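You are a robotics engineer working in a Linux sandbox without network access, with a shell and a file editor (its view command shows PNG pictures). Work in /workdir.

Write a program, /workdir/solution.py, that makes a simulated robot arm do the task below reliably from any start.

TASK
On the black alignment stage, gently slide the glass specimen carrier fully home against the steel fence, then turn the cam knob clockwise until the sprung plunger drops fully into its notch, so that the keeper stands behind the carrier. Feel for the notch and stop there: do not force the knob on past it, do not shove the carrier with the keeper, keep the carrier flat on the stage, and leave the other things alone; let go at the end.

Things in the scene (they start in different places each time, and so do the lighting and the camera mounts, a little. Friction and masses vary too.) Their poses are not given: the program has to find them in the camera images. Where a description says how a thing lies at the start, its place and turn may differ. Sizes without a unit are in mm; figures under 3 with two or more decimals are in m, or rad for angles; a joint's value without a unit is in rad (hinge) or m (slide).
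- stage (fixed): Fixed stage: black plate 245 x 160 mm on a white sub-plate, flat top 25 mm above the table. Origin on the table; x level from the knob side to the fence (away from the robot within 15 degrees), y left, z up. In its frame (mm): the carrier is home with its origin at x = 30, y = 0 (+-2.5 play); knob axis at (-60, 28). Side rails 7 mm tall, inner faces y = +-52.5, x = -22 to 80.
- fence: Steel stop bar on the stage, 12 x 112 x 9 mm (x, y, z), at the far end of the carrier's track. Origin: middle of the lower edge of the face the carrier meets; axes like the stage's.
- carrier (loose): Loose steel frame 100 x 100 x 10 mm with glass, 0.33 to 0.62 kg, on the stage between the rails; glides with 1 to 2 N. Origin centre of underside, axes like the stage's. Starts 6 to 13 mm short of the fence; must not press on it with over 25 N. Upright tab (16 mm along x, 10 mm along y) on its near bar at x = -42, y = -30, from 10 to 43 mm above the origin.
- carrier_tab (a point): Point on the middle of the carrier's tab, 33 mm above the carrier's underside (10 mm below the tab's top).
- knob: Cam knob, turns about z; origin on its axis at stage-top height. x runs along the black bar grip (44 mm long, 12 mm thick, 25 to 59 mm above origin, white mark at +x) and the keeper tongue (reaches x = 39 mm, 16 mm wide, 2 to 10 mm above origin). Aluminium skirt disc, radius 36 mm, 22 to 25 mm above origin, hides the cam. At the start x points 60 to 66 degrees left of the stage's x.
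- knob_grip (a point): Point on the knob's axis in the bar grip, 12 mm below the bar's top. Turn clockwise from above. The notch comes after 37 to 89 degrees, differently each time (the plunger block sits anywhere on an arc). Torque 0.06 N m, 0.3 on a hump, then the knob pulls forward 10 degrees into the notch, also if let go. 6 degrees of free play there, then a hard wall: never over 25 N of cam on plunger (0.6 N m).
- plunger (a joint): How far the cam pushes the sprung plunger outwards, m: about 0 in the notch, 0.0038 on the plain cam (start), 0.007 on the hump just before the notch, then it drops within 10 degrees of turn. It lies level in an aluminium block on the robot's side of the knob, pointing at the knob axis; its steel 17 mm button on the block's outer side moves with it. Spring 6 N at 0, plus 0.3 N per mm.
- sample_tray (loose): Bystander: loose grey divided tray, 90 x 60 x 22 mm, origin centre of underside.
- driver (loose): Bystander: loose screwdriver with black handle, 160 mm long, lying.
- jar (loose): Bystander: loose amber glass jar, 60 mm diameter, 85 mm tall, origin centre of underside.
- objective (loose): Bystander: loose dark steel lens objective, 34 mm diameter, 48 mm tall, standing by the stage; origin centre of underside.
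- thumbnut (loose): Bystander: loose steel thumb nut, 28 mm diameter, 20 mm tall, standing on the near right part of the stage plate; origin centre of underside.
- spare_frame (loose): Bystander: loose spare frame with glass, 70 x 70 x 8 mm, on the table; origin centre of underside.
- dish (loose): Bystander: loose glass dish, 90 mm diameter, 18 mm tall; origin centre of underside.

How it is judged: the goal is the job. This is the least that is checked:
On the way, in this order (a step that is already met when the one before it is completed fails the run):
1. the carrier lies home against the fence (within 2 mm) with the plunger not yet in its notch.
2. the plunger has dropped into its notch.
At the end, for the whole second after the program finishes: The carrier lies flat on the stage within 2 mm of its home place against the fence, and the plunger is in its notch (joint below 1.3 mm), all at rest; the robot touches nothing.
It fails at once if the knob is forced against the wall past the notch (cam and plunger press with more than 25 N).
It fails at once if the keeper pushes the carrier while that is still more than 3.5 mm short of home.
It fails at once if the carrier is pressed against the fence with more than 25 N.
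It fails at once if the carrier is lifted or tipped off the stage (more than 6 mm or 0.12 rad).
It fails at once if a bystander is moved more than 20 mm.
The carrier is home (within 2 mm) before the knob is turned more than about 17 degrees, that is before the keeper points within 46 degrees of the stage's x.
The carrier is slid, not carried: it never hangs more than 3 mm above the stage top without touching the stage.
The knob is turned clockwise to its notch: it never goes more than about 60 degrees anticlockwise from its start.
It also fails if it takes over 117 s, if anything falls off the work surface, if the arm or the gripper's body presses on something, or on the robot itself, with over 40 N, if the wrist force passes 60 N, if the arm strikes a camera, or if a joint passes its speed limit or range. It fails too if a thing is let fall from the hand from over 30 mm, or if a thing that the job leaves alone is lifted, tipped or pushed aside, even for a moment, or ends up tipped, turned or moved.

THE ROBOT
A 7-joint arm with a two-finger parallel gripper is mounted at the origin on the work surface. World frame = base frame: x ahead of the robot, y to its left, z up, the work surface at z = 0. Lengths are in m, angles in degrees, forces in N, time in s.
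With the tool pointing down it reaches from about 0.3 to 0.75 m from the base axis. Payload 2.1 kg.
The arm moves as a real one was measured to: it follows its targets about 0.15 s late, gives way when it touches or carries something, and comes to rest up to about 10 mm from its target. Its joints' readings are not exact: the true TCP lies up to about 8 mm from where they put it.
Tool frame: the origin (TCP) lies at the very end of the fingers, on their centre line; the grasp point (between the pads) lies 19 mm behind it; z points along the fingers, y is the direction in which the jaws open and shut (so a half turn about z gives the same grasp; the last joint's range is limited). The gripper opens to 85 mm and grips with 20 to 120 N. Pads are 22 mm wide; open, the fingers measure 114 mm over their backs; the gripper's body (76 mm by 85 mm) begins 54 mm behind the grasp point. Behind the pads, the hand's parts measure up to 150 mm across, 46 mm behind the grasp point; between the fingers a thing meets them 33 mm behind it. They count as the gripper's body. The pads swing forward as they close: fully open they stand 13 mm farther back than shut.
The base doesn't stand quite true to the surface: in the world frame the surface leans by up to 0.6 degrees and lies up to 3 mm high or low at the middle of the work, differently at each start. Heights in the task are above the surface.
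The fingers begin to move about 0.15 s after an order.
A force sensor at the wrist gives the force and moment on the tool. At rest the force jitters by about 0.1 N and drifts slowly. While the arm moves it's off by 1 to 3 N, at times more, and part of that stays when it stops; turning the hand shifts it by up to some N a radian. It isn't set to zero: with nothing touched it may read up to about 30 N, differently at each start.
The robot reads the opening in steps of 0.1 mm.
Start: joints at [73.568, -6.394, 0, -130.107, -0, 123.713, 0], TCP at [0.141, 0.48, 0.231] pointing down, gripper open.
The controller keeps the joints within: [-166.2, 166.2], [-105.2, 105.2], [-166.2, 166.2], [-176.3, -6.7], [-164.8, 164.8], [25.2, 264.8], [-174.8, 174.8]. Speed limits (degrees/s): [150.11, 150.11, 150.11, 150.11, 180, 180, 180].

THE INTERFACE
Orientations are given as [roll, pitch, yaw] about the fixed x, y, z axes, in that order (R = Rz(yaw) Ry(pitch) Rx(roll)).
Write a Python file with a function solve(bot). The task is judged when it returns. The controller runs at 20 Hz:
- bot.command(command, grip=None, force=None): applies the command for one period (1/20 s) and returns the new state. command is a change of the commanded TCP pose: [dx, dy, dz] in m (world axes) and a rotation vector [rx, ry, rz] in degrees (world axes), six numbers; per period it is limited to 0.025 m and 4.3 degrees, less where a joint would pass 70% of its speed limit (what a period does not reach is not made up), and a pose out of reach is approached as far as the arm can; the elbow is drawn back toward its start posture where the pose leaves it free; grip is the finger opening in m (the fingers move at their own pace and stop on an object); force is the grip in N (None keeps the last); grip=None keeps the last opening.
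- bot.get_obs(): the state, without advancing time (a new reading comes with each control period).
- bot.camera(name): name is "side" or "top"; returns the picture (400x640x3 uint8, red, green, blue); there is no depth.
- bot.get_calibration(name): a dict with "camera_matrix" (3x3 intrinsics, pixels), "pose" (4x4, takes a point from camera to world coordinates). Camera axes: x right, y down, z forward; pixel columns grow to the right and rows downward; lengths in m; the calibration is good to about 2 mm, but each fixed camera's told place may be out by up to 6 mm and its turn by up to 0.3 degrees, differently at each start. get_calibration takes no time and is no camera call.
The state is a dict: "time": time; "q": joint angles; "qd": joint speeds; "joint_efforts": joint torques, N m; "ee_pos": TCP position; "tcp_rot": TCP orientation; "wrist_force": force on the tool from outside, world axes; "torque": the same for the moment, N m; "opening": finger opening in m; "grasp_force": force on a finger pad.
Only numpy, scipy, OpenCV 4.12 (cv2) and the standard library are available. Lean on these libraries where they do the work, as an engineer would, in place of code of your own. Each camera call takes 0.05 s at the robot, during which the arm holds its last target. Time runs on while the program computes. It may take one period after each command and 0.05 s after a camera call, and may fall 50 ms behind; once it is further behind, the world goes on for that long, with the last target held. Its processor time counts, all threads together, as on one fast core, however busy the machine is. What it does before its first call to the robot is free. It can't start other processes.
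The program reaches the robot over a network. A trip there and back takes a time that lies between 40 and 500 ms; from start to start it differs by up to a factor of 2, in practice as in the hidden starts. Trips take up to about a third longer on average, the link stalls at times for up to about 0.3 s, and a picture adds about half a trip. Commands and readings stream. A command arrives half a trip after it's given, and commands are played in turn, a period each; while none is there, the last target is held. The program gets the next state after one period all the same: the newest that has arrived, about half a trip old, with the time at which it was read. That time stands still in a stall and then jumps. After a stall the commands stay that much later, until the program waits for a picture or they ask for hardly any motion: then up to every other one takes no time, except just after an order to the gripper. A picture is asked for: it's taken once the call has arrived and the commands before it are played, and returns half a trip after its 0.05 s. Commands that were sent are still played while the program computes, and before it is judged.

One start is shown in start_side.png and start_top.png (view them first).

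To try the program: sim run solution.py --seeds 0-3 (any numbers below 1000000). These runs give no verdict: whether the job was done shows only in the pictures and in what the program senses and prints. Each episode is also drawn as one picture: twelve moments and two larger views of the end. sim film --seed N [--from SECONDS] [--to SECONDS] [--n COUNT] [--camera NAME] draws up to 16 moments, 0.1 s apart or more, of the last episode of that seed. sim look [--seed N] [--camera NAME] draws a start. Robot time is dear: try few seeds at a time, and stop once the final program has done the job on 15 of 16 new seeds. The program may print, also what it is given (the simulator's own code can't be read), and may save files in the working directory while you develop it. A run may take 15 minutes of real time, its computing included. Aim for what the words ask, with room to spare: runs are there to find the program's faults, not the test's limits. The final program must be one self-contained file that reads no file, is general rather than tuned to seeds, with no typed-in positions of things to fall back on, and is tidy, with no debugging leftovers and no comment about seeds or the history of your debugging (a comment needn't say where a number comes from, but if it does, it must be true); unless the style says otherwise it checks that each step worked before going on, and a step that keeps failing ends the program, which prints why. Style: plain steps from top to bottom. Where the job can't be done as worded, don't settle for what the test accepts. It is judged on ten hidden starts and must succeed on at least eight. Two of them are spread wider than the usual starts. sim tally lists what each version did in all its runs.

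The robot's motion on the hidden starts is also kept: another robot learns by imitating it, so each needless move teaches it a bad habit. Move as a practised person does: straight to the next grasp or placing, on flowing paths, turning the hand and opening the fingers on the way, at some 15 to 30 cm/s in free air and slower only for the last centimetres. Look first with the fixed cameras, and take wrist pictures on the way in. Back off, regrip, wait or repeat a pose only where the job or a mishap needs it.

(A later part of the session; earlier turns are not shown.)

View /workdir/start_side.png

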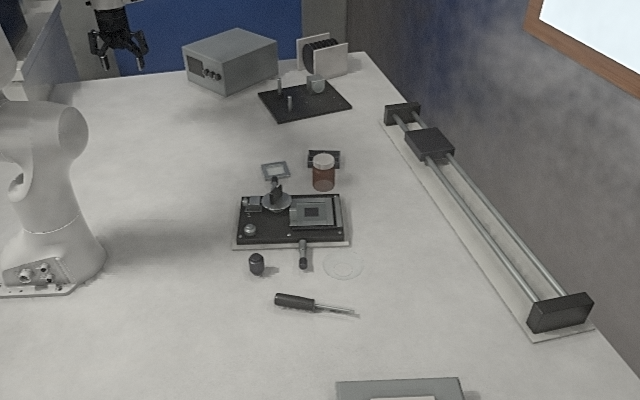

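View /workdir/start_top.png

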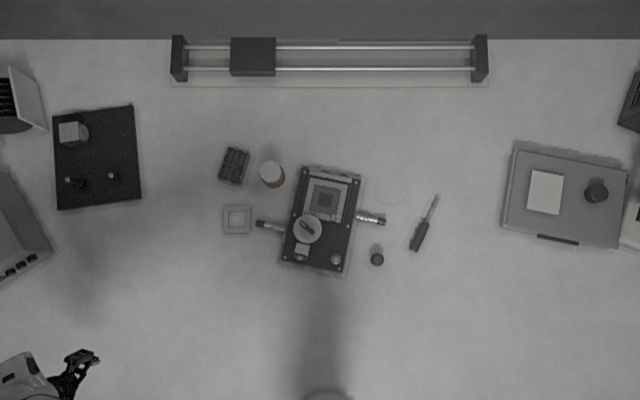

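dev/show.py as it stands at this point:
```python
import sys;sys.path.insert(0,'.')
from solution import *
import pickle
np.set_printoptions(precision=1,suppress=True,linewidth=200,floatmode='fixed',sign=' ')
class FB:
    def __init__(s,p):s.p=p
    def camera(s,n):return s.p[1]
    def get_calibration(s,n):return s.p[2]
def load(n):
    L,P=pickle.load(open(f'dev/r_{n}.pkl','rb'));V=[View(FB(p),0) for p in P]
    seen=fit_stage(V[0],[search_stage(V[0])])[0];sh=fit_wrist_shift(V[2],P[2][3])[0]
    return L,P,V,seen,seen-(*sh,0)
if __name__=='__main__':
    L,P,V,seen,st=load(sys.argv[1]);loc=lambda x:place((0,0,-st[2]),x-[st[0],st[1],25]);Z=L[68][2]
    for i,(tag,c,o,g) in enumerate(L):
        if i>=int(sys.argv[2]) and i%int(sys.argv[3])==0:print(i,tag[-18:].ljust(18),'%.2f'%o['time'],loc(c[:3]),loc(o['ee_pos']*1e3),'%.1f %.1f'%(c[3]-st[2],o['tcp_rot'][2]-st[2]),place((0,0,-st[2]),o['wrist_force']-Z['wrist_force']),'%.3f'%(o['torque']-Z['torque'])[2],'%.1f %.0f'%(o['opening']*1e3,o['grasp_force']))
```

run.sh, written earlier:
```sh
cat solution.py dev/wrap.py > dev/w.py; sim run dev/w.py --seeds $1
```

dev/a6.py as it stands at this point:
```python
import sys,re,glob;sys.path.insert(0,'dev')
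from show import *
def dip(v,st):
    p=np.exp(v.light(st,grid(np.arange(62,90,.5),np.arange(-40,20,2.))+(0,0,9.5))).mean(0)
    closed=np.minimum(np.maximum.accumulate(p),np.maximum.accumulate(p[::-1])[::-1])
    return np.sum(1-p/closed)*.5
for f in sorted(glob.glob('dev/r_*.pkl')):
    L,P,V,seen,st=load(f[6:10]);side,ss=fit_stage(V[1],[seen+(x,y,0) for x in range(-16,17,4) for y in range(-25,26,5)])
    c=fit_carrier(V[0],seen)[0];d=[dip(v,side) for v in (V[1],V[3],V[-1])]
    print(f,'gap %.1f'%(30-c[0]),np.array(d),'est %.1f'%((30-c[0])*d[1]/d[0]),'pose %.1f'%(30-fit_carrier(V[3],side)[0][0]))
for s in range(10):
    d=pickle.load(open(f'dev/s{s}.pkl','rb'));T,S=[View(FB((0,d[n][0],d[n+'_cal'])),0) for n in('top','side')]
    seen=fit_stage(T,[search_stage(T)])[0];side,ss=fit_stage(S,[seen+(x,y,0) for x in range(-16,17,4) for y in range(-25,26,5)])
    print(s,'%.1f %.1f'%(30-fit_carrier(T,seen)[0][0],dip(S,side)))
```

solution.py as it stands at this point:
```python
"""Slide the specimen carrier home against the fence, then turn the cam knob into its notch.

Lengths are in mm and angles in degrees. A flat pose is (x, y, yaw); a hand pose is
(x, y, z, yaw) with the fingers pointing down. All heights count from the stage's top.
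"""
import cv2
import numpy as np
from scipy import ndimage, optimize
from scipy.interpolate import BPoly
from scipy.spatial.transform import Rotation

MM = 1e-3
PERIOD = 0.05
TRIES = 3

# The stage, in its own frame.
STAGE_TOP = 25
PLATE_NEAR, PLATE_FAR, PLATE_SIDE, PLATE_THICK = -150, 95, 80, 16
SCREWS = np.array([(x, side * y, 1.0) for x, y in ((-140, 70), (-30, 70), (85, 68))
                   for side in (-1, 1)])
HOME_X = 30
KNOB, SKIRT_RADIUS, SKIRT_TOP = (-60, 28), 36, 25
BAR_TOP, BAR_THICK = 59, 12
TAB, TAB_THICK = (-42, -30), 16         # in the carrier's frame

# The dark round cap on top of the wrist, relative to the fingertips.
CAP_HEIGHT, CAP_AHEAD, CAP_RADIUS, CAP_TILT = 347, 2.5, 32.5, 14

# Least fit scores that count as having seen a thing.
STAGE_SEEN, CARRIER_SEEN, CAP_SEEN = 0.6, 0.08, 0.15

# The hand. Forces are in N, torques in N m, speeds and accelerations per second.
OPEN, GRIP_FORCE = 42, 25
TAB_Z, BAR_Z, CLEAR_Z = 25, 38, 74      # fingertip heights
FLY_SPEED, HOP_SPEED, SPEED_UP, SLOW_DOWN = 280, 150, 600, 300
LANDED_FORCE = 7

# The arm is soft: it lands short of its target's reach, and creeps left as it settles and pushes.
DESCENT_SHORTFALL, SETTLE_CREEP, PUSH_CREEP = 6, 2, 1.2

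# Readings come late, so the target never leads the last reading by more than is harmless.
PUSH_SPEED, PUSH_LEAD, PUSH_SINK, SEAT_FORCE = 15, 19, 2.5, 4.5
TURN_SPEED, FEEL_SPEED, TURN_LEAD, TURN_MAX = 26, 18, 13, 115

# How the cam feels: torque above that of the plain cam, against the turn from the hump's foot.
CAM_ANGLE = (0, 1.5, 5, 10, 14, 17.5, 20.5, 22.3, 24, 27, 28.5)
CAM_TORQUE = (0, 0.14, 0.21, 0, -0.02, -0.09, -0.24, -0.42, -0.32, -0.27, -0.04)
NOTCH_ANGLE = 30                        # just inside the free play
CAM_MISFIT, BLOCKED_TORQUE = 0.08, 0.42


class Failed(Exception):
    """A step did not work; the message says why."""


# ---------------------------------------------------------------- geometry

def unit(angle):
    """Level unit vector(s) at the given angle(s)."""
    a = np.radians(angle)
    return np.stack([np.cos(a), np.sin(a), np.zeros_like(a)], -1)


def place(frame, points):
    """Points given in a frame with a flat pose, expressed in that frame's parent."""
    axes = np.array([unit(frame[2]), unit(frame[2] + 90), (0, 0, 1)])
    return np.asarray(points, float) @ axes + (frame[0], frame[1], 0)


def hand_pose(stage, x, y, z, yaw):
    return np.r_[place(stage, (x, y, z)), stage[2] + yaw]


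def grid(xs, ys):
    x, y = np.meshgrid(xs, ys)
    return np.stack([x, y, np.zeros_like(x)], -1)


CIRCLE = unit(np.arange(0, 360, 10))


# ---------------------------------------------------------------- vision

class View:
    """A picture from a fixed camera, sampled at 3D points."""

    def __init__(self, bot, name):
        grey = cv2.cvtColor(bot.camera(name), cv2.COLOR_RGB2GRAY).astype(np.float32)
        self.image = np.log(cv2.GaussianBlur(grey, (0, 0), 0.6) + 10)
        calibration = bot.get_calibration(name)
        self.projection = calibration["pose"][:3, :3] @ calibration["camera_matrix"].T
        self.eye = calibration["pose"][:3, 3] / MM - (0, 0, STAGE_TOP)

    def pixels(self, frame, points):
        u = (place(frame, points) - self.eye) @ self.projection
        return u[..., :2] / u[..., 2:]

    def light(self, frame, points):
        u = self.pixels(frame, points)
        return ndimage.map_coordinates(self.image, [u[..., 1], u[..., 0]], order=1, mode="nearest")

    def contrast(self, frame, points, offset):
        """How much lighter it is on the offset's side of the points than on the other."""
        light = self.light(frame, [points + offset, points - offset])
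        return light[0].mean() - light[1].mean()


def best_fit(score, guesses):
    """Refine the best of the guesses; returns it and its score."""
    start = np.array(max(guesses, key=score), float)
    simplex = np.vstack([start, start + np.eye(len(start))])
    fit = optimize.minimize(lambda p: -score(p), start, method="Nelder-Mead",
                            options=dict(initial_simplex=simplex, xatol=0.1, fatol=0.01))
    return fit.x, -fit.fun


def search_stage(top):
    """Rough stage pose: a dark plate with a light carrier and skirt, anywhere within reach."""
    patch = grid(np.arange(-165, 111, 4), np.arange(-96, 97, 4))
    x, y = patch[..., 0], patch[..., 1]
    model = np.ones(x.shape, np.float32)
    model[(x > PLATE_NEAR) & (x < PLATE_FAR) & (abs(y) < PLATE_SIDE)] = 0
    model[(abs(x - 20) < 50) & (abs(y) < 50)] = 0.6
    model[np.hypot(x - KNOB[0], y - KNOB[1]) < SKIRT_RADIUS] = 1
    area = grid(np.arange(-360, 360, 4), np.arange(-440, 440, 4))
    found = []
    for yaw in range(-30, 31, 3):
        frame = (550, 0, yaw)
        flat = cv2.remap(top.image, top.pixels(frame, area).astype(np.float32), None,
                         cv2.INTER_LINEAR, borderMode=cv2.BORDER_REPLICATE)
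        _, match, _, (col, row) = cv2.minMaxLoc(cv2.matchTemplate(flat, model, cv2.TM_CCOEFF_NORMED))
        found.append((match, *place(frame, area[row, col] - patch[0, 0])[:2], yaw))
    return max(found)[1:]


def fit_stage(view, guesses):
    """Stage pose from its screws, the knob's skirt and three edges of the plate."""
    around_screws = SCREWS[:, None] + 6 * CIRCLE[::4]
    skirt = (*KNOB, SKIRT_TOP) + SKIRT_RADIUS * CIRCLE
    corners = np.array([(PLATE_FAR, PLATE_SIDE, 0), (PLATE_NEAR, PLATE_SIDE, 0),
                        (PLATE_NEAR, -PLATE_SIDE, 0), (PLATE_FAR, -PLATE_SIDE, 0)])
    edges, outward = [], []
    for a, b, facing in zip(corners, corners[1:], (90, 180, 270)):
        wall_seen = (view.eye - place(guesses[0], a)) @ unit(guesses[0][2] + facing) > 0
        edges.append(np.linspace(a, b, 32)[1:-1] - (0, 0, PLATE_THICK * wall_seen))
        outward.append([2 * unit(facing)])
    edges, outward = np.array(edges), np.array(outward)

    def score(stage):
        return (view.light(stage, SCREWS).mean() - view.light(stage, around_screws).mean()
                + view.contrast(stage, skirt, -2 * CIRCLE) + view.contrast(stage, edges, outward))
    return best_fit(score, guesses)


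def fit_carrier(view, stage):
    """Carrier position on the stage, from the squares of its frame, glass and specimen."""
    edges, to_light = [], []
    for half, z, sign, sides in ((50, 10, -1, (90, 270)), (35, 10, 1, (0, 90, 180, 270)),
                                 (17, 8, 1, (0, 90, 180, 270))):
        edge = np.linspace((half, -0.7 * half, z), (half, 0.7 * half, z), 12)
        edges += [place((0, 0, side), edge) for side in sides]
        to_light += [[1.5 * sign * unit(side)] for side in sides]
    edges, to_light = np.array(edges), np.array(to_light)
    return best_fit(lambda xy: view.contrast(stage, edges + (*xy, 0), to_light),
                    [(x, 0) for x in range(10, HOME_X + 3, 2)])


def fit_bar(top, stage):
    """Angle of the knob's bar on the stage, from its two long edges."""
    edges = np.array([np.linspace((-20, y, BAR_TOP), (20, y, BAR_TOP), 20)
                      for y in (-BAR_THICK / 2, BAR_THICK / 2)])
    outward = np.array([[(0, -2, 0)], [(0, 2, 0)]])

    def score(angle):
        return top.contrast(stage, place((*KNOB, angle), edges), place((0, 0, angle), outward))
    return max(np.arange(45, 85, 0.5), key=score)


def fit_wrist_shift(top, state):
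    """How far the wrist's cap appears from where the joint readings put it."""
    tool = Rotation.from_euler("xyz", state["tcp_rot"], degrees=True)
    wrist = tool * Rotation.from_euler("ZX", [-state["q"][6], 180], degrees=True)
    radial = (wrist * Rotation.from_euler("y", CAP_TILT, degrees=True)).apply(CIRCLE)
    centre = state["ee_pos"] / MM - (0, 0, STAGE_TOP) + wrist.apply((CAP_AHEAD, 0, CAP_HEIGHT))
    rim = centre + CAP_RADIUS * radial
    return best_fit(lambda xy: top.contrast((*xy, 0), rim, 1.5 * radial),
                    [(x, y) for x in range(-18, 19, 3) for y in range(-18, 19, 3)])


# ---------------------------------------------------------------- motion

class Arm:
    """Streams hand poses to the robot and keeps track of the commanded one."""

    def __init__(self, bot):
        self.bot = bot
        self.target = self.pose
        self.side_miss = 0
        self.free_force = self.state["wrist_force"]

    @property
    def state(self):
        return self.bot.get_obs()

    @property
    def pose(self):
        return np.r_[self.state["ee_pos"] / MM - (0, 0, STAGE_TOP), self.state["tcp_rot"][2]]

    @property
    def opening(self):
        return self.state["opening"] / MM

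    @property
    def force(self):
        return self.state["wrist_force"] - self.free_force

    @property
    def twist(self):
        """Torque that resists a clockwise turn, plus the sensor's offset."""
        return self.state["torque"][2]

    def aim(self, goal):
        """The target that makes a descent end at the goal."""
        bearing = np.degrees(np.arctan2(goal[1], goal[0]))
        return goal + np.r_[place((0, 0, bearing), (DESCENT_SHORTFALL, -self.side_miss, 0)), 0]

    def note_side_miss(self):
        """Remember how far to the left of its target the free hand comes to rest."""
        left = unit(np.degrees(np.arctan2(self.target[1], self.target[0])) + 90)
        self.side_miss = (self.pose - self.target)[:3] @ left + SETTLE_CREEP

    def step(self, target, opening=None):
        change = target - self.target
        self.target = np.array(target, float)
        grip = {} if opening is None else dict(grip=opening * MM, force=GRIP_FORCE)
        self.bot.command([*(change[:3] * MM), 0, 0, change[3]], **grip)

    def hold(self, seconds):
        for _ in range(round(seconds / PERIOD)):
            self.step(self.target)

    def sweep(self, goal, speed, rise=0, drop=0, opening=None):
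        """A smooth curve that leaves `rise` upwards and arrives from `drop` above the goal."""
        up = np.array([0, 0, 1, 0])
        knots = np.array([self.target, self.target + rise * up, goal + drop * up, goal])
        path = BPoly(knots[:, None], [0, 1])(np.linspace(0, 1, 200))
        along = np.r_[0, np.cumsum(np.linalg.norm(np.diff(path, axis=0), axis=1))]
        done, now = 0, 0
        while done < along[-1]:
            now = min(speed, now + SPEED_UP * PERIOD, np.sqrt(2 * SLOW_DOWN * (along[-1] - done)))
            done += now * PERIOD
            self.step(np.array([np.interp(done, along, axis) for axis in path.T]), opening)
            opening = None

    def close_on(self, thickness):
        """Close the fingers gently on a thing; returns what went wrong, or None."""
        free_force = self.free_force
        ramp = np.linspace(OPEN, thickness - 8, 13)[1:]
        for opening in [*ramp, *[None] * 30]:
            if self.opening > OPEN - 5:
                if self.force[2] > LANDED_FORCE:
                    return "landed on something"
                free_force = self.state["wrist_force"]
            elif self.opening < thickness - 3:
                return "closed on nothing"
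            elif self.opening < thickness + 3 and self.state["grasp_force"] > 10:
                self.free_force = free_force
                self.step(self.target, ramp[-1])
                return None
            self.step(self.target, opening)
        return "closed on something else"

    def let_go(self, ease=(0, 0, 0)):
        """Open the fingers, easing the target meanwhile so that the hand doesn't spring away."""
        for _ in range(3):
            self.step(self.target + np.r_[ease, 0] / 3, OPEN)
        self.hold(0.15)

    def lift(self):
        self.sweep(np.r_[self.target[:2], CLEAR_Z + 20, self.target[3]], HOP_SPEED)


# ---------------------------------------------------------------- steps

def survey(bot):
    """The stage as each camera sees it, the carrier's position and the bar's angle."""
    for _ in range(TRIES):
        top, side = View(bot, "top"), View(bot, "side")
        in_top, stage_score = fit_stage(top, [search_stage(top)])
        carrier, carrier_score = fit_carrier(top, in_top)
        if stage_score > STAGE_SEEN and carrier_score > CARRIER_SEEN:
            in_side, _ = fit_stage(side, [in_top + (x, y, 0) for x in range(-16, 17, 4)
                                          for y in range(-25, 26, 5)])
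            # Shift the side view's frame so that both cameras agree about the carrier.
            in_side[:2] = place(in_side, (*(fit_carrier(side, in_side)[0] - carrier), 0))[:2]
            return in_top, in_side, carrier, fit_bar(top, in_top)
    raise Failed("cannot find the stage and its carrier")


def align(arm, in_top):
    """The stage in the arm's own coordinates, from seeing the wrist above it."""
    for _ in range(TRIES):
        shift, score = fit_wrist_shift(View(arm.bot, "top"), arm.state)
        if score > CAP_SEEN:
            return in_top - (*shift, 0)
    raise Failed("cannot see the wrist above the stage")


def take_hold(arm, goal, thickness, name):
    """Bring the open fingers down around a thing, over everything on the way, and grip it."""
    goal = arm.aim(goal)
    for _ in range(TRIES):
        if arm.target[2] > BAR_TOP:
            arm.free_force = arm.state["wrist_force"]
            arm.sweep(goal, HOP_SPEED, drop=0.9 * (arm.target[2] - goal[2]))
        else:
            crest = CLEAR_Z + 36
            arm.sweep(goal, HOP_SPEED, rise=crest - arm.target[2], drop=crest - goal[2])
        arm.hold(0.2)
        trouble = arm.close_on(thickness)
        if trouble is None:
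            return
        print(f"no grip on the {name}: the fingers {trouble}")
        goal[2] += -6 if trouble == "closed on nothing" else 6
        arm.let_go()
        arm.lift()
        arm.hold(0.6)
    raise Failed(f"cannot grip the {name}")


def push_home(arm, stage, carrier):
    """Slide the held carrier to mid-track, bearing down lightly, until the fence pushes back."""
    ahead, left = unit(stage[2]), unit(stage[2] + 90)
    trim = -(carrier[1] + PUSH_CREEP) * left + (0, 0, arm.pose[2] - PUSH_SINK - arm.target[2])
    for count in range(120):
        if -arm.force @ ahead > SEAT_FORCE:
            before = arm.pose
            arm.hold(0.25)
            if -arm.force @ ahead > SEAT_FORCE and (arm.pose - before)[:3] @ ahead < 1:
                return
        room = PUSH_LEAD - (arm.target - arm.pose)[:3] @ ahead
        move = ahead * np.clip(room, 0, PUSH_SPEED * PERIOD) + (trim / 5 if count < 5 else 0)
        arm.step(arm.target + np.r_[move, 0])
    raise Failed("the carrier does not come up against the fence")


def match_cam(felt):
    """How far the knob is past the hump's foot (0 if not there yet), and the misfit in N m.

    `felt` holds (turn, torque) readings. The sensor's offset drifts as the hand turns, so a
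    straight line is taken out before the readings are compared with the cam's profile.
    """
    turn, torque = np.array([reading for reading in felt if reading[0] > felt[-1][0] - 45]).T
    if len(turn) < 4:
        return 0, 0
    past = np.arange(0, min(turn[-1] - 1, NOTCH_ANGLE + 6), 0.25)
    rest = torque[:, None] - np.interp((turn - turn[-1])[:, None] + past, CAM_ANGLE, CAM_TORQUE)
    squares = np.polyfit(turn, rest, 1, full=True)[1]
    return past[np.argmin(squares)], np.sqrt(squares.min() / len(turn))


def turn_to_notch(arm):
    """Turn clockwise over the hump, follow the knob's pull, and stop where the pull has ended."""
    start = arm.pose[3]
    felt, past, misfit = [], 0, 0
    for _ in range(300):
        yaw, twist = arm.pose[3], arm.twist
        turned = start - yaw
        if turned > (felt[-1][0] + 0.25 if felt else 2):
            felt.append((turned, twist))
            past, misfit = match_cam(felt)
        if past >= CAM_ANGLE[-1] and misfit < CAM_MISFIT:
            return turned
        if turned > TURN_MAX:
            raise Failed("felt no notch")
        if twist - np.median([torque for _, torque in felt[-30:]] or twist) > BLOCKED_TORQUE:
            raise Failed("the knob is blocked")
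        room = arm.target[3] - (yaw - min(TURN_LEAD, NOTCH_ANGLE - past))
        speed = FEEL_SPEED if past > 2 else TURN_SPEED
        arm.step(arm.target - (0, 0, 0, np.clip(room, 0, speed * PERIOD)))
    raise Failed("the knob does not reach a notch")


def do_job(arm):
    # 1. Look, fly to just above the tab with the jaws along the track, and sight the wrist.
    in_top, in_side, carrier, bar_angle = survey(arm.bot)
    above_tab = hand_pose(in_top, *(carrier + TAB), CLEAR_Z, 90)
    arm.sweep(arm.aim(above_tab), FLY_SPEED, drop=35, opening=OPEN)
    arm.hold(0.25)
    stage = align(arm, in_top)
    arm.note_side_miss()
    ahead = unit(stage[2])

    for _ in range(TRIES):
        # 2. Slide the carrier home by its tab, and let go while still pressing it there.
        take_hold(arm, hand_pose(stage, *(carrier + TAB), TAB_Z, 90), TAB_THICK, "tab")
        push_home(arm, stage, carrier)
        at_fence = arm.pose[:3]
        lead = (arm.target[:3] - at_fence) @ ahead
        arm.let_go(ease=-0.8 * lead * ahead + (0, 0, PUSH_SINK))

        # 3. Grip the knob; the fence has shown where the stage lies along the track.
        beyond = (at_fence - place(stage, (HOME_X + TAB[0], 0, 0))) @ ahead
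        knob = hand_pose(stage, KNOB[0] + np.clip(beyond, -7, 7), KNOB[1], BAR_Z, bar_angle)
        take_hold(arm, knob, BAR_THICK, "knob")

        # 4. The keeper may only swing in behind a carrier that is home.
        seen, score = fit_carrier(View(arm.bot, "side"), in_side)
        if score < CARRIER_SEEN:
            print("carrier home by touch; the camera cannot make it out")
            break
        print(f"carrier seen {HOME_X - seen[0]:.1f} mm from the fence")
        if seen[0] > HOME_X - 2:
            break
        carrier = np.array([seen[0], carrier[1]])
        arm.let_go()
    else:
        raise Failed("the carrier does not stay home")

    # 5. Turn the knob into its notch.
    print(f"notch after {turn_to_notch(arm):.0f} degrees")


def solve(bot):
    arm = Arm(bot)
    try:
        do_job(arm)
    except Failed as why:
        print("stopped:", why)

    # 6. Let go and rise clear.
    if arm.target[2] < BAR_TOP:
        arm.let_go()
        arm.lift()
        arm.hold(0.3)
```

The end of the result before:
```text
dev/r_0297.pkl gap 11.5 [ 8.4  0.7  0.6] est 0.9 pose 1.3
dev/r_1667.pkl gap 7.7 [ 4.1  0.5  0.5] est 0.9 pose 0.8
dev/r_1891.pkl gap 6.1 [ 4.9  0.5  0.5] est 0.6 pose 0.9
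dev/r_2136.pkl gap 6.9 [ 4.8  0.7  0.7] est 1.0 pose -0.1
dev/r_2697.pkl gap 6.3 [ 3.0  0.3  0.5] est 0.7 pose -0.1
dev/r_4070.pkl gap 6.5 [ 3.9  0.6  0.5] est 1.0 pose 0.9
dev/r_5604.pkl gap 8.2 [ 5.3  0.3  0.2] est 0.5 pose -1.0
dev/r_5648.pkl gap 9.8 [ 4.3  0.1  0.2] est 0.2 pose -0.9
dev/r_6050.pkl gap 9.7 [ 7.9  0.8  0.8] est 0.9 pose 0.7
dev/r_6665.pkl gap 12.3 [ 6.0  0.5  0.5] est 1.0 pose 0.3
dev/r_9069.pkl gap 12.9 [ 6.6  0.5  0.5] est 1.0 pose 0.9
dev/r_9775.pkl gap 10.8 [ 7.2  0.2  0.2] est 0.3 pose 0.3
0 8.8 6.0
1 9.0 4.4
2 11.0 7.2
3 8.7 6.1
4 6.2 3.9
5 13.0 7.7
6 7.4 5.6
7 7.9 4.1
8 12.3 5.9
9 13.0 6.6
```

```bash
cd /workdir; python3 - <<'E'
s=open('solution.py').read()
def rep(a,b):
    global s
    assert s.count(a)==1,a
    s=s.replace(a,b)
def between(a,b,new):
    global s
    i=s.index(a);j=s.index(b,i)
    s=s[:i]+new+s[j:]
between("            # Shift the side view's","            return in_top, in_side","")
rep("HOME_X = 30\n","HOME_X, FENCE_X, FENCE_TOP = 30, 80, 9\n")
rep('''def fit_bar(''','''def fit_gap(side, stage):
    """Rough width of the gap at the fence, from the dark stripe it makes between the two."""
    strip = grid(np.arange(FENCE_X - 18, FENCE_X + 10, 0.5), np.arange(-40, 20, 2.0))
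    profile = np.exp(side.light(stage, strip + (0, 0, FENCE_TOP + 0.5))).mean(axis=0)
    filled = np.minimum(np.maximum.accumulate(profile), np.maximum.accumulate(profile[::-1])[::-1])
    darkness = 0.5 * np.sum(1 - profile / filled)
    return max(0, (darkness - SEAM_DARKNESS) / GAP_DARKNESS)


def fit_bar(''')
rep('''= 0.6, 0.08, 0.15
''','''= 0.6, 0.08, 0.15

# How dark the closed seam at the fence looks from the side, and how much each mm of gap adds.
SEAM_DARKNESS, GAP_DARKNESS = 0.5, 0.55
''')
between("        seen, score = fit_carrier(View","        arm.let_go()\n    else",'''        gap = fit_gap(View(arm.bot, "side"), in_side)
        print(f"carrier seen {gap:.1f} mm from the fence")
        if gap < 2:
            break
        carrier = np.array([HOME_X - gap, 0])
''')
rep("PUSH_SPEED, PUSH_LEAD, PUSH_SINK, SEAT_FORCE = 15, 19, 2.5, 4.5","PUSH_SPEED, CREEP_SPEED, PUSH_LEAD, SEAT_FORCE = 11, 2, 14, 4.5")
rep("DESCENT_SHORTFALL, SETTLE_CREEP, PUSH_CREEP = 6, 2, 1.2\n","DESCENT_SHORTFALL, SETTLE_CREEP, PUSH_CREEP = 6, 2, 1.2\nPUSH_SLACK, PUSH_SINK = 2.5, 2.5        # target offsets ahead and down as a push begins\n")
rep("# Readings come late, so the target never leads the last reading by more than is harmless.","# Readings come late, so the target's lead over the last reading is kept short near a stop.")
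rep("    trim = -(carrier[1] + PUSH_CREEP) * left + (0, 0, arm.pose[2] - PUSH_SINK - arm.target[2])\n    for count in range(120):",
"    trim = PUSH_SLACK * ahead - (carrier[1] + PUSH_CREEP) * left\n    trim[2] = arm.pose[2] - PUSH_SINK - arm.target[2]\n    for count in range(160):")
rep("        move = ahead * np.clip(room, 0, PUSH_SPEED * PERIOD) + (trim / 5 if count < 5 else 0)\n","        move = ahead * np.clip(room, CREEP_SPEED * PERIOD, PUSH_SPEED * PERIOD)\n        if count < 5:\n            move += trim / 5\n")
open('solution.py','w').write(s)
E
sim run solution.py --seeds 200-203 | grep -v drawn | paste - - - - - | sed 's/(forces.*limit)//; s/, [0-9.]* s of it while the program computed//' | tr -s ' \t'
```

```text
seed 200: ran (17.23 s)	 peaks : {'wrist_N': 11.73, 'joint_speed': 0.31}	 printed:	 carrier seen 1.0 mm from the fence	 notch after 70 degrees
seed 201: ran (17.84 s)	 peaks : {'wrist_N': 9.93, 'joint_speed': 0.32}	 printed:	 carrier seen 0.0 mm from the fence	 notch after 81 degrees
seed 202: ran (16.59 s)	 peaks : {'wrist_N': 11.21, 'joint_speed': 0.32}	 printed:	 carrier seen 1.9 mm from the fence	 notch after 55 degrees
seed 203: ran (16.05 s)	 peaks : {'wrist_N': 8.72, 'joint_speed': 0.34}	 printed:	 carrier seen 0.0 mm from the fence	 notch after 64 degrees
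4 run
```

```bash
cd /workdir; sh dev/run.sh 200,202 > dev/out; grep -E 'carrier|log' dev/out; python3 dev/sum.py; cat > dev/a7.py <<'E'
import sys,re,glob;sys.path.insert(0,'dev')
from show import *
T=[]
for n in re.findall(r'log (\d+)',open('dev/out').read()):
    L,P,V,seen,st=load(n);side,ss=fit_stage(V[1],[seen+(x,y,0) for x in range(-16,17,4) for y in range(-25,26,5)])
    T.append(np.hstack([np.clip(np.exp(v.light(side,grid(np.arange(30,110,.15),np.arange(65,-65,-.25))+(0,0,9.5)))*1.3,0,255) for v in (V[1],V[3],V[-1])]))
    for v in (V[1],V[3]):print(np.exp(v.light(side,grid(np.arange(62,90,1.),np.arange(-40,20,2.))+(0,0,9.5))).mean(0).astype(int))
cv2.imwrite('dev/z1.png',np.vstack(T))
E
python3 dev/a7.py
```

View /workdir/dev/z1.png

```text
    carrier seen 0.6 mm from the fence
    log 7542
    carrier seen 1.8 mm from the fence
    log 2248
7542 stage [607.4 -54.4  -9.1] shift [-6.0 -4.5] scores 1.61 1.23 cap 0.44 car 0.22 carrier [18.3 -0.4] [ 18.1   0.2] [(array([ 30.8,   1.3]), 0.22), (array([ 30.4,   1.4]), 0.26)]
   land tab [ 1.2 -0.7 -0.5] fence [ -9.5 -31.1  24.0] [-7.9  0.1  5.5] minFz -0.1 land knob [ 3.9 -0.9 -0.3]
   hop maxF [ 1.4  1.8  2.4] low dx [-0.1 -0.5] [ 7.8  2.5] cross z 83
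   turn peak 0.01@65.0 pull -0.89@2.5 final yaw -4.6 tz -0.57 maxafter -0.57 pos [-56.8  27.7  37.9] maxF [ 3.6  2.4  3.5] lift F [ 0.6  0.6  1.9]
2248 stage [606.6 -80.2  12.0] shift [-2.4 -1.8] scores 1.60 1.43 cap 0.52 car 0.22 carrier [18.4 -0.4] [18.4 -1.1] [(array([29.6, -0.3]), 0.19), (array([29.5, -0.3]), 0.19)]
   land tab [ 0.6 -0.7 -0.4] fence [-11.8 -30.9  23.7] [-7.8  2.0  6.2] minFz -0.7 land knob [ 1.0 -1.6  0.4]
   hop maxF [ 1.6  1.7  2.5] low dx [-0.9 -3.7] [ 7.9 -1.6] cross z 73
   turn peak 0.15@30.9 pull -0.44@14.8 final yaw 7.2 tz -0.07 maxafter -0.07 pos [-57.8  26.0  38.5] maxF [ 2.9  1.3  4.6] lift F [ 0.7  0.7  3.2]
[ 111  112  112  110  104   93   78   63   51   44   41   40   39   40   41   46   53   63   76   88   98  105  109  110  109  108  108  107]
[ 102   99   95   93   92   93   95   98   99   99   99   99   99   99   99   98   97   95   93   92   92   93   95   97   97   97   97   98]
[ 101  102  102  102  100   95   87   75   62   51   42   36   33   34   37   46   61   80   98  111  116  114  108  102   98   95   97  103]
[  92   93   97  104  111  114  114  110  106  103  100   99   98   98   99  103  108  113  118  120  117  112  105   99   95   94   96  103]
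[ WARN:0@0.560] global loadsave.cpp:1063 imwrite_ Unsupported depth image for selected encoder is fallbacked to CV_8U.
```

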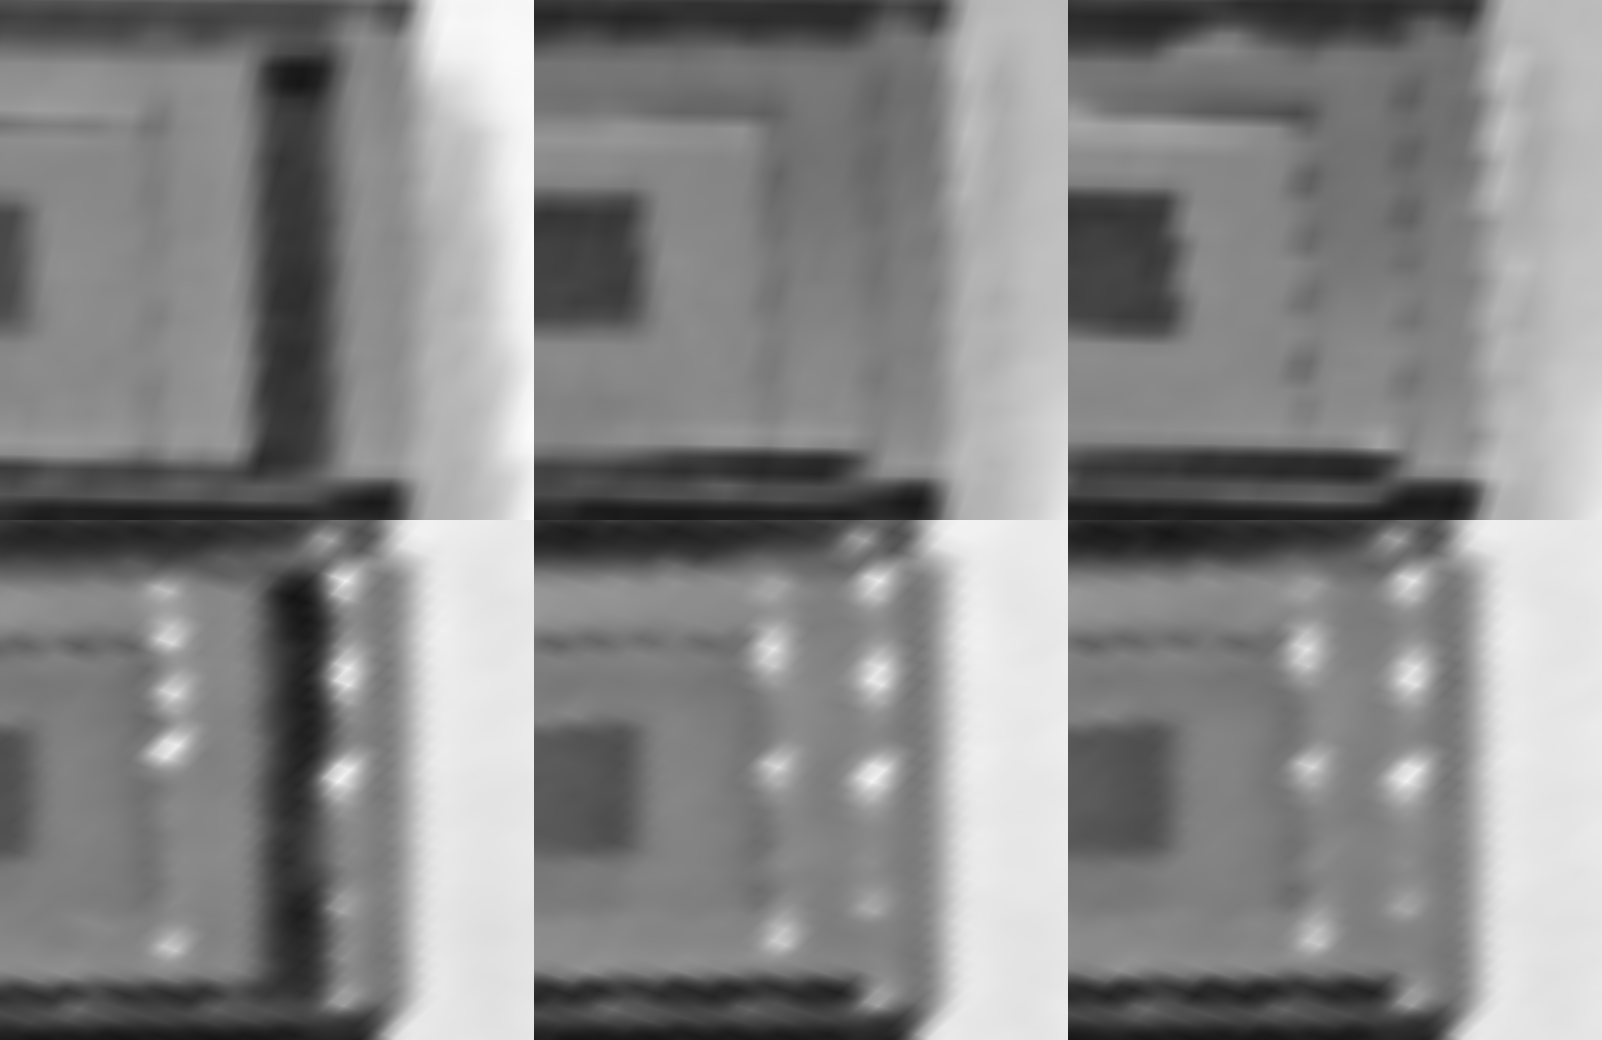

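```bash
cd /workdir; python3 - <<'E'
s=open('solution.py').read()
i=s.index('    strip = grid(np.arange(FENCE_X');j=s.index('def fit_bar(')
s=s[:i]+'''    xs = np.arange(FENCE_X - 18, FENCE_X + 9, 0.5)
    strip = grid(xs, np.arange(-40, 20, 2.0)) + (0, 0, FENCE_TOP)
    profile = np.exp(np.median(side.light(stage, strip), axis=0))
    in_gap = (xs > FENCE_X - 11) & (xs < FENCE_X + 3)
    steel = np.median(profile[~in_gap])
    return 0.5 * np.sum(np.clip(1 - profile[in_gap] / steel, 0, 1)) / GAP_DARKNESS


'''+s[j:]
s=s.replace('''# How dark the closed seam at the fence looks from the side, and how much each mm of gap adds.
SEAM_DARKNESS, GAP_DARKNESS = 0.5, 0.55
''','''GAP_DARKNESS = 0.55                     # share by which the gap looks darker than the steel
''').replace("0.15\n\nGAP_D","0.15\nGAP_D")
open('solution.py','w').write(s)
E
sed -i 's/d=\[dip(v,side)/d=[fit_gap(v,side)/; s/dip(S,side)/fit_gap(S,side)/' dev/a6.py; python3 dev/a6.py
```

```text
dev/r_0297.pkl gap 11.5 [ 13.6   0.1   0.0] est 0.1 pose 1.3
dev/r_1667.pkl gap 7.7 [ 6.8  0.0  0.0] est 0.0 pose 0.8
dev/r_1891.pkl gap 6.1 [ 8.7  0.5  0.5] est 0.4 pose 0.9
dev/r_2136.pkl gap 6.9 [ 9.0  0.4  0.4] est 0.3 pose -0.1
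dev/r_2248.pkl gap 11.6 [ 10.1   0.0   0.0] est 0.0 pose 0.4
dev/r_2697.pkl gap 6.3 [ 5.6  0.4  0.6] est 0.4 pose -0.1
dev/r_4070.pkl gap 6.5 [ 6.8  0.2  0.1] est 0.2 pose 0.9
dev/r_5604.pkl gap 8.2 [ 9.0  0.2  0.0] est 0.2 pose -1.0
dev/r_5648.pkl gap 9.8 [ 7.5  0.0  0.0] est 0.0 pose -0.9
dev/r_6050.pkl gap 9.7 [ 13.1   0.3   0.3] est 0.2 pose 0.7
dev/r_6665.pkl gap 12.3 [ 8.0  0.0  0.0] est 0.0 pose 0.3
dev/r_7542.pkl gap 11.7 [ 11.8   0.3   0.2] est 0.3 pose -0.8
dev/r_9069.pkl gap 12.9 [ 9.0  0.0  0.1] est 0.1 pose 0.9
dev/r_9775.pkl gap 10.8 [ 12.4   0.2   0.2] est 0.2 pose 0.3
0 8.8 11.0
1 9.0 5.3
2 11.0 12.4
3 8.7 10.9
4 6.2 6.9
5 13.0 12.0
6 7.4 9.8
7 7.9 6.9
8 12.3 7.8
9 13.0 9.1
```

```bash
cd /workdir; for r in 300-307 308-315; do sim run solution.py --seeds $r > dev/o_$r; grep -v drawn dev/o_$r | tr '\n' ' ' | sed 's/seed /\nseed /g; s/(forces[^)]*)//g; s/, [0-9.]* s of it while the program computed//g' | tr -s ' '; done; echo; sim tally | tail -4
python3 - <<'E'
import re,cv2,glob
T=[]
for f in sorted(glob.glob('dev/o_3*')):
    for s,p in re.findall(r'seed (\d+) drawn, picture: (\S+)',open(f).read()):
        im=cv2.imread(p)[820:1020,780:1030];im=cv2.convertScaleAbs(cv2.resize(im,None,fx=2,fy=2,interpolation=cv2.INTER_CUBIC),alpha=1.2);cv2.putText(im,s,(5,25),0,.8,(0,0,255),2);T.append(im)
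print(len(T))
while len(T)%4:T.append(T[0]*0)
cv2.imwrite('dev/z.png',cv2.vconcat([cv2.hconcat(T[i:i+4]) for i in range(0,len(T),4)]))
E
```

View /workdir/dev/z.png

```text

seed 300: ran (16.52 s) peaks : {'wrist_N': 9.47, 'joint_speed': 0.35} printed: carrier seen 0.3 mm from the fence notch after 50 degrees 
seed 301: ran (18.08 s) peaks : {'wrist_N': 12.94, 'joint_speed': 0.35} printed: carrier seen 0.3 mm from the fence notch after 79 degrees 
seed 302: ran (15.34 s) peaks : {'wrist_N': 16.13, 'joint_speed': 0.34} printed: carrier seen 0.9 mm from the fence notch after 53 degrees 
seed 303: ran (16.14 s) peaks : {'wrist_N': 13.7, 'joint_speed': 0.36} printed: carrier seen 1.0 mm from the fence notch after 42 degrees 
seed 304: ran (16.72 s) peaks : {'wrist_N': 12.94, 'joint_speed': 0.34} printed: carrier seen 0.6 mm from the fence notch after 85 degrees 
seed 305: ran (15.84 s) peaks : {'wrist_N': 14.64, 'joint_speed': 0.31} printed: carrier seen 0.5 mm from the fence notch after 53 degrees 
seed 306: ran (16.7 s) peaks : {'wrist_N': 15.31, 'joint_speed': 0.32} printed: carrier seen 0.7 mm from the fence notch after 85 degrees 
seed 307: ran (16.28 s) peaks : {'wrist_N': 15.07, 'joint_speed': 0.34} printed: carrier seen 0.7 mm from the fence notch after 50 degrees 8 run 
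seed 308: ran (14.97 s) peaks : {'wrist_N': 15.53, 'joint_speed': 0.36} printed: carrier seen 0.9 mm from the fence notch after 48 degrees 
seed 309: ran (16.97 s) peaks : {'wrist_N': 13.66, 'joint_speed': 0.33} printed: carrier seen 0.0 mm from the fence notch after 69 degrees 
seed 310: ran (15.55 s) peaks : {'wrist_N': 10.75, 'joint_speed': 0.32} printed: carrier seen 0.2 mm from the fence notch after 54 degrees 
seed 311: ran (17.88 s) peaks : {'wrist_N': 14.12, 'joint_speed': 0.32} printed: carrier seen 0.3 mm from the fence notch after 84 degrees 
seed 312: ran (16.4 s) peaks : {'wrist_N': 16.27, 'joint_speed': 0.36} printed: carrier seen 0.8 mm from the fence notch after 56 degrees 
seed 313: ran (15.88 s) peaks : {'wrist_N': 12.26, 'joint_speed': 0.33} printed: carrier seen 0.3 mm from the fence notch after 53 degrees 
seed 314: ran (16.64 s) peaks : {'wrist_N': 10.41, 'joint_speed': 0.33} printed: carrier seen 0.3 mm from the fence notch after 71 degrees 
seed 315: ran (15.56 s) peaks : {'wrist_N': 12.99, 'joint_speed': 0.35} printed: carrier seen 0.0 mm from the fence notch after 48 degrees 8 run 
version 10, dev/w.py: 3 runs, on seeds 101,103,106; peak wrist force 16 N, highest fall 0 mm, largest shift of a thing to be left alone 0 mm
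version 11, solution.py: 4 runs, on seeds 200-203; peak wrist force 12 N, highest fall 0 mm, largest shift of a thing to be left alone 0 mm
version 12, dev/w.py: 2 runs, on seeds 200,202; peak wrist force 11 N, highest fall 0 mm, largest shift of a thing to be left alone 0 mm
version 13, solution.py as it stands: 16 runs, on seeds 300-315; peak wrist force 16 N, highest fall 0 mm, largest shift of a thing to be left alone 0 mm
16
```

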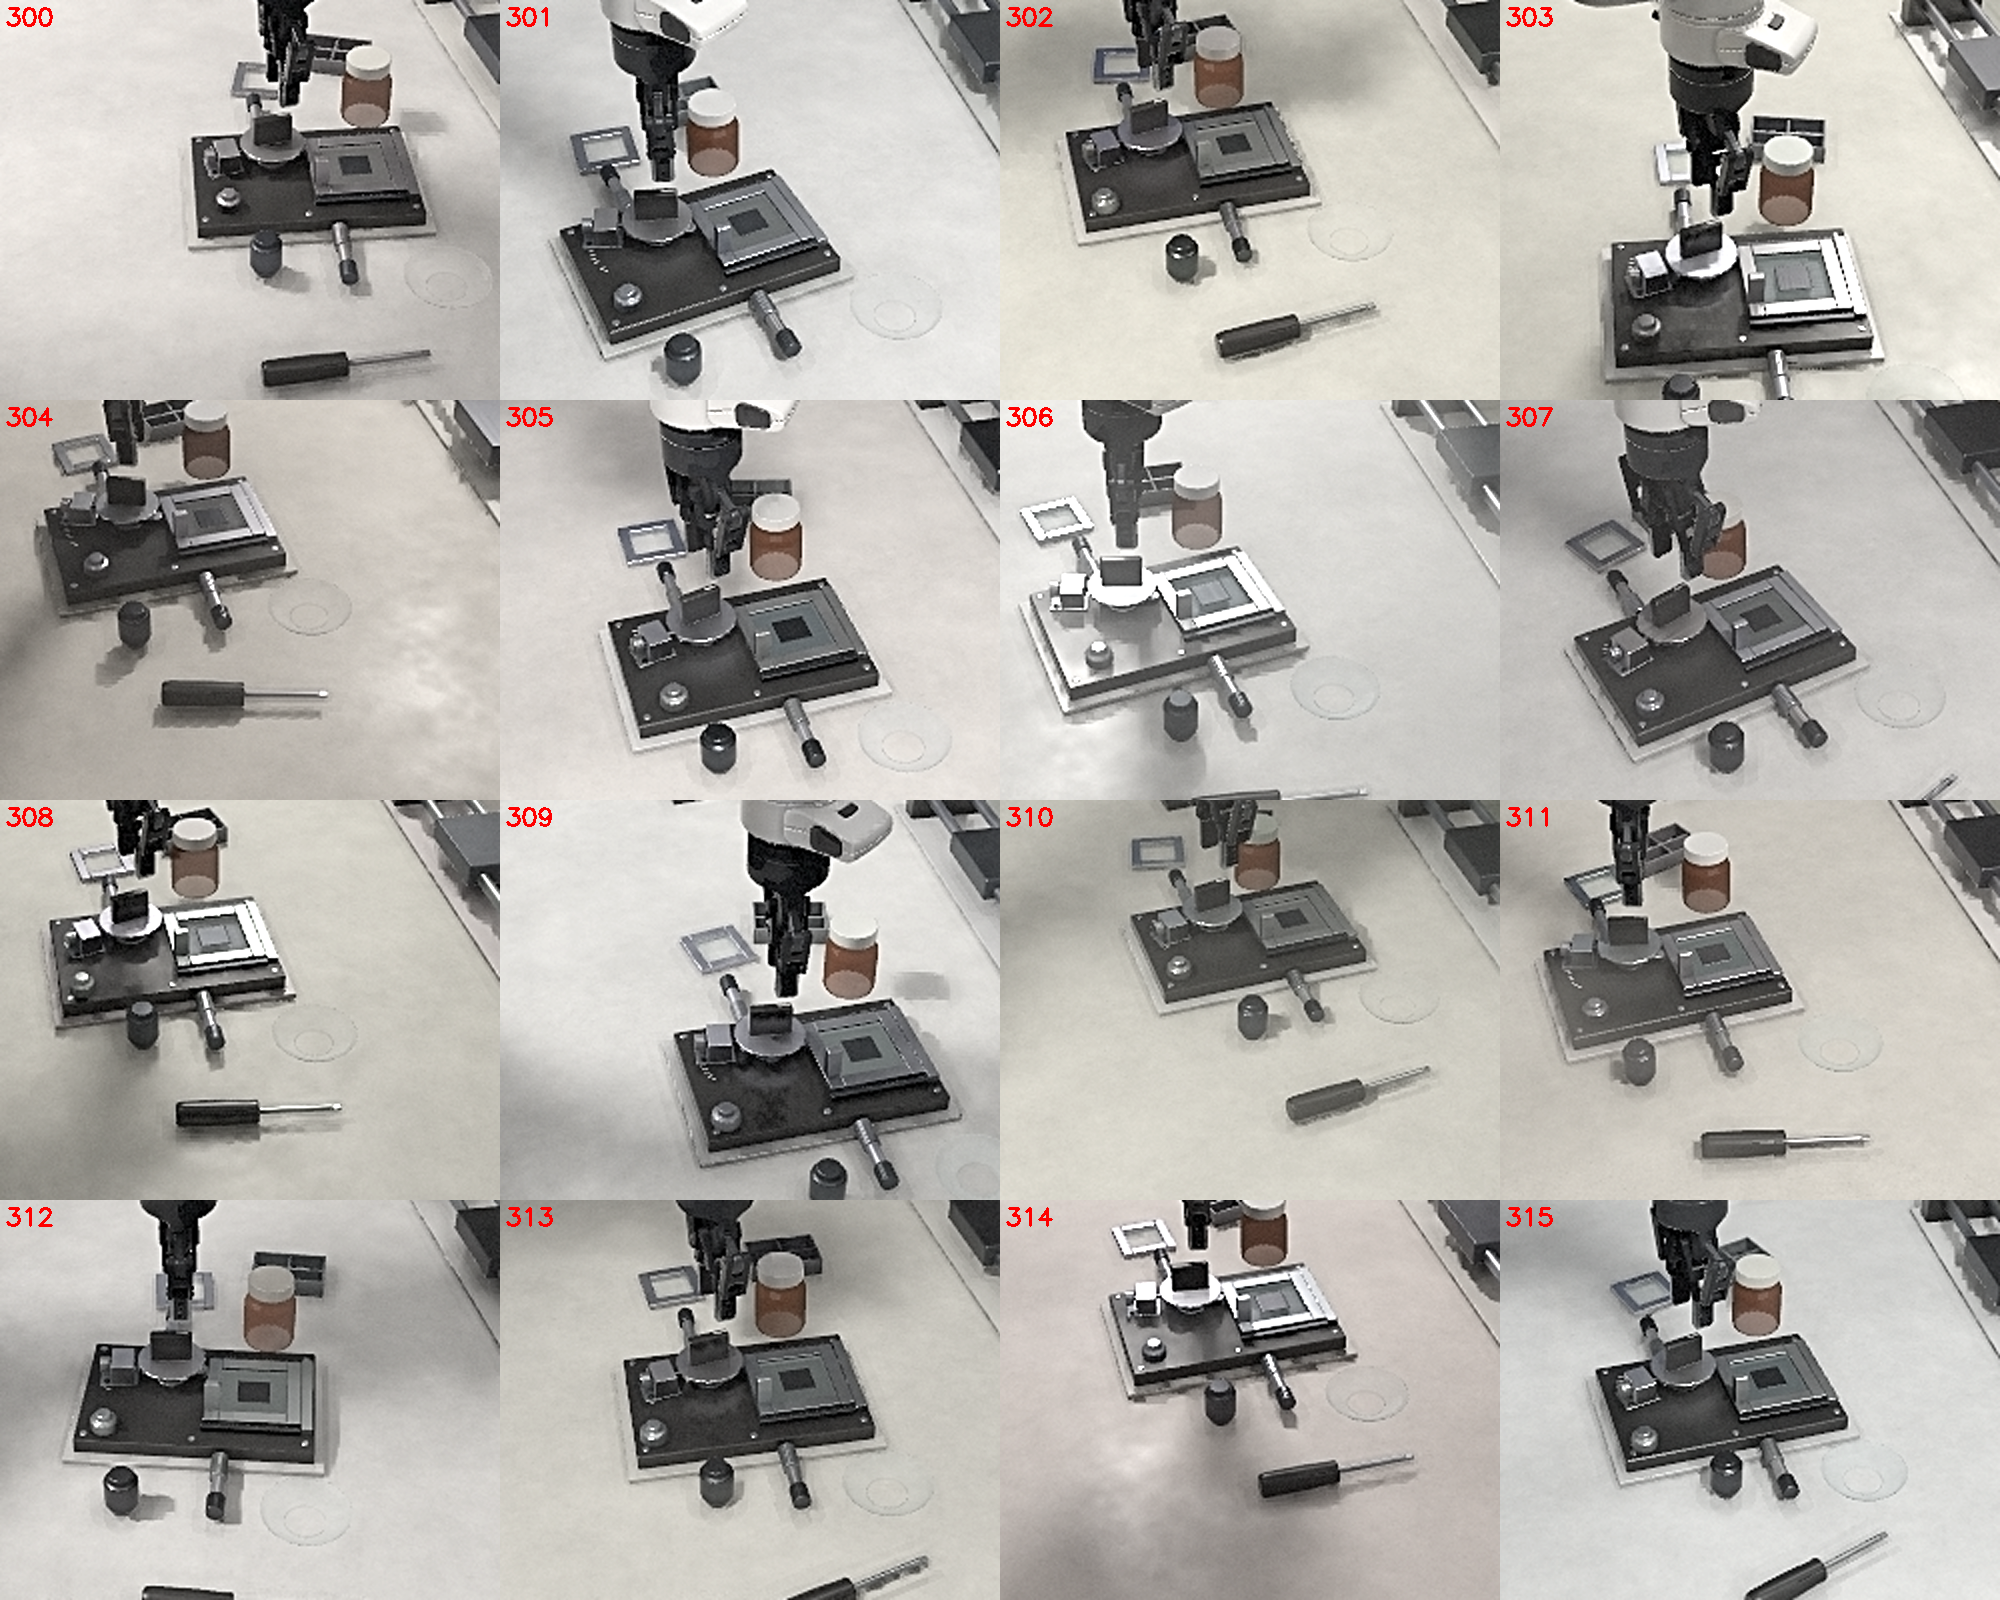

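```bash
cd /workdir; for c in $(grep -oE '\b[A-Z][A-Z_]{2,}\b' solution.py | sort -u); do [ $(grep -ow $c solution.py | wc -l) -lt 2 ] && echo unused $c; done; grep -niE 'seed|debug|open\(|pickle' solution.py; awk 'length>101' solution.py; sed -n '14,54p' solution.py; tail -48 solution.py; sim tally | tail -1
```

```text
unused BORDER_REPLICATE
unused INTER_LINEAR
unused TM_CCOEFF_NORMED
TRIES = 3

# The stage, in its own frame.
STAGE_TOP = 25
PLATE_NEAR, PLATE_FAR, PLATE_SIDE, PLATE_THICK = -150, 95, 80, 16
SCREWS = np.array([(x, side * y, 1.0) for x, y in ((-140, 70), (-30, 70), (85, 68))
                   for side in (-1, 1)])
HOME_X, FENCE_X, FENCE_TOP = 30, 80, 9
KNOB, SKIRT_RADIUS, SKIRT_TOP = (-60, 28), 36, 25
BAR_TOP, BAR_THICK = 59, 12
TAB, TAB_THICK = (-42, -30), 16         # in the carrier's frame

# The dark round cap on top of the wrist, relative to the fingertips.
CAP_HEIGHT, CAP_AHEAD, CAP_RADIUS, CAP_TILT = 347, 2.5, 32.5, 14

# Least fit scores that count as having seen a thing.
STAGE_SEEN, CARRIER_SEEN, CAP_SEEN = 0.6, 0.08, 0.15
GAP_DARKNESS = 0.55                     # share by which the gap looks darker than the steel

# The hand. Forces are in N, torques in N m, speeds and accelerations per second.
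OPEN, GRIP_FORCE = 42, 25
TAB_Z, BAR_Z, CLEAR_Z = 25, 38, 74      # fingertip heights
FLY_SPEED, HOP_SPEED, SPEED_UP, SLOW_DOWN = 280, 150, 600, 300
LANDED_FORCE = 7

# The arm is soft: it lands short of its target's reach, and creeps left as it settles and pushes.
DESCENT_SHORTFALL, SETTLE_CREEP, PUSH_CREEP = 6, 2, 1.2
PUSH_SLACK, PUSH_SINK = 2.5, 2.5        # target offsets ahead and down as a push begins

# Readings come late, so the target's lead over the last reading is kept short near a stop.
PUSH_SPEED, CREEP_SPEED, PUSH_LEAD, SEAT_FORCE = 11, 2, 14, 4.5
TURN_SPEED, FEEL_SPEED, TURN_LEAD, TURN_MAX = 26, 18, 13, 115

# How the cam feels: torque above that of the plain cam, against the turn from the hump's foot.
CAM_ANGLE = (0, 1.5, 5, 10, 14, 17.5, 20.5, 22.3, 24, 27, 28.5)
CAM_TORQUE = (0, 0.14, 0.21, 0, -0.02, -0.09, -0.24, -0.42, -0.32, -0.27, -0.04)
NOTCH_ANGLE = 30                        # just inside the free play
CAM_MISFIT, BLOCKED_TORQUE = 0.08, 0.42


class Failed(Exception):
    # 1. Look, fly to just above the tab with the jaws along the track, and sight the wrist.
    in_top, in_side, carrier, bar_angle = survey(arm.bot)
    above_tab = hand_pose(in_top, *(carrier + TAB), CLEAR_Z, 90)
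    arm.sweep(arm.aim(above_tab), FLY_SPEED, drop=35, opening=OPEN)
    arm.hold(0.25)
    stage = align(arm, in_top)
    arm.note_side_miss()
    ahead = unit(stage[2])

    for _ in range(TRIES):
        # 2. Slide the carrier home by its tab, and let go while still pressing it there.
        take_hold(arm, hand_pose(stage, *(carrier + TAB), TAB_Z, 90), TAB_THICK, "tab")
        push_home(arm, stage, carrier)
        at_fence = arm.pose[:3]
        lead = (arm.target[:3] - at_fence) @ ahead
        arm.let_go(ease=-0.8 * lead * ahead + (0, 0, PUSH_SINK))

        # 3. Grip the knob; the fence has shown where the stage lies along the track.
        beyond = (at_fence - place(stage, (HOME_X + TAB[0], 0, 0))) @ ahead
        knob = hand_pose(stage, KNOB[0] + np.clip(beyond, -7, 7), KNOB[1], BAR_Z, bar_angle)
        take_hold(arm, knob, BAR_THICK, "knob")

        # 4. The keeper may only swing in behind a carrier that is home.
        gap = fit_gap(View(arm.bot, "side"), in_side)
        print(f"carrier seen {gap:.1f} mm from the fence")
        if gap < 2:
            break
        carrier = np.array([HOME_X - gap, 0])
        arm.let_go()
    else:
        raise Failed("the carrier does not stay home")

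    # 5. Turn the knob into its notch.
    print(f"notch after {turn_to_notch(arm):.0f} degrees")


def solve(bot):
    arm = Arm(bot)
    try:
        do_job(arm)
    except Failed as why:
        print("stopped:", why)

    # 6. Let go and rise clear.
    if arm.target[2] < BAR_TOP:
        arm.let_go()
        arm.lift()
        arm.hold(0.3)
version 13, solution.py as it stands: 16 runs, on seeds 300-315; peak wrist force 16 N, highest fall 0 mm, largest shift of a thing to be left alone 0 mm
```

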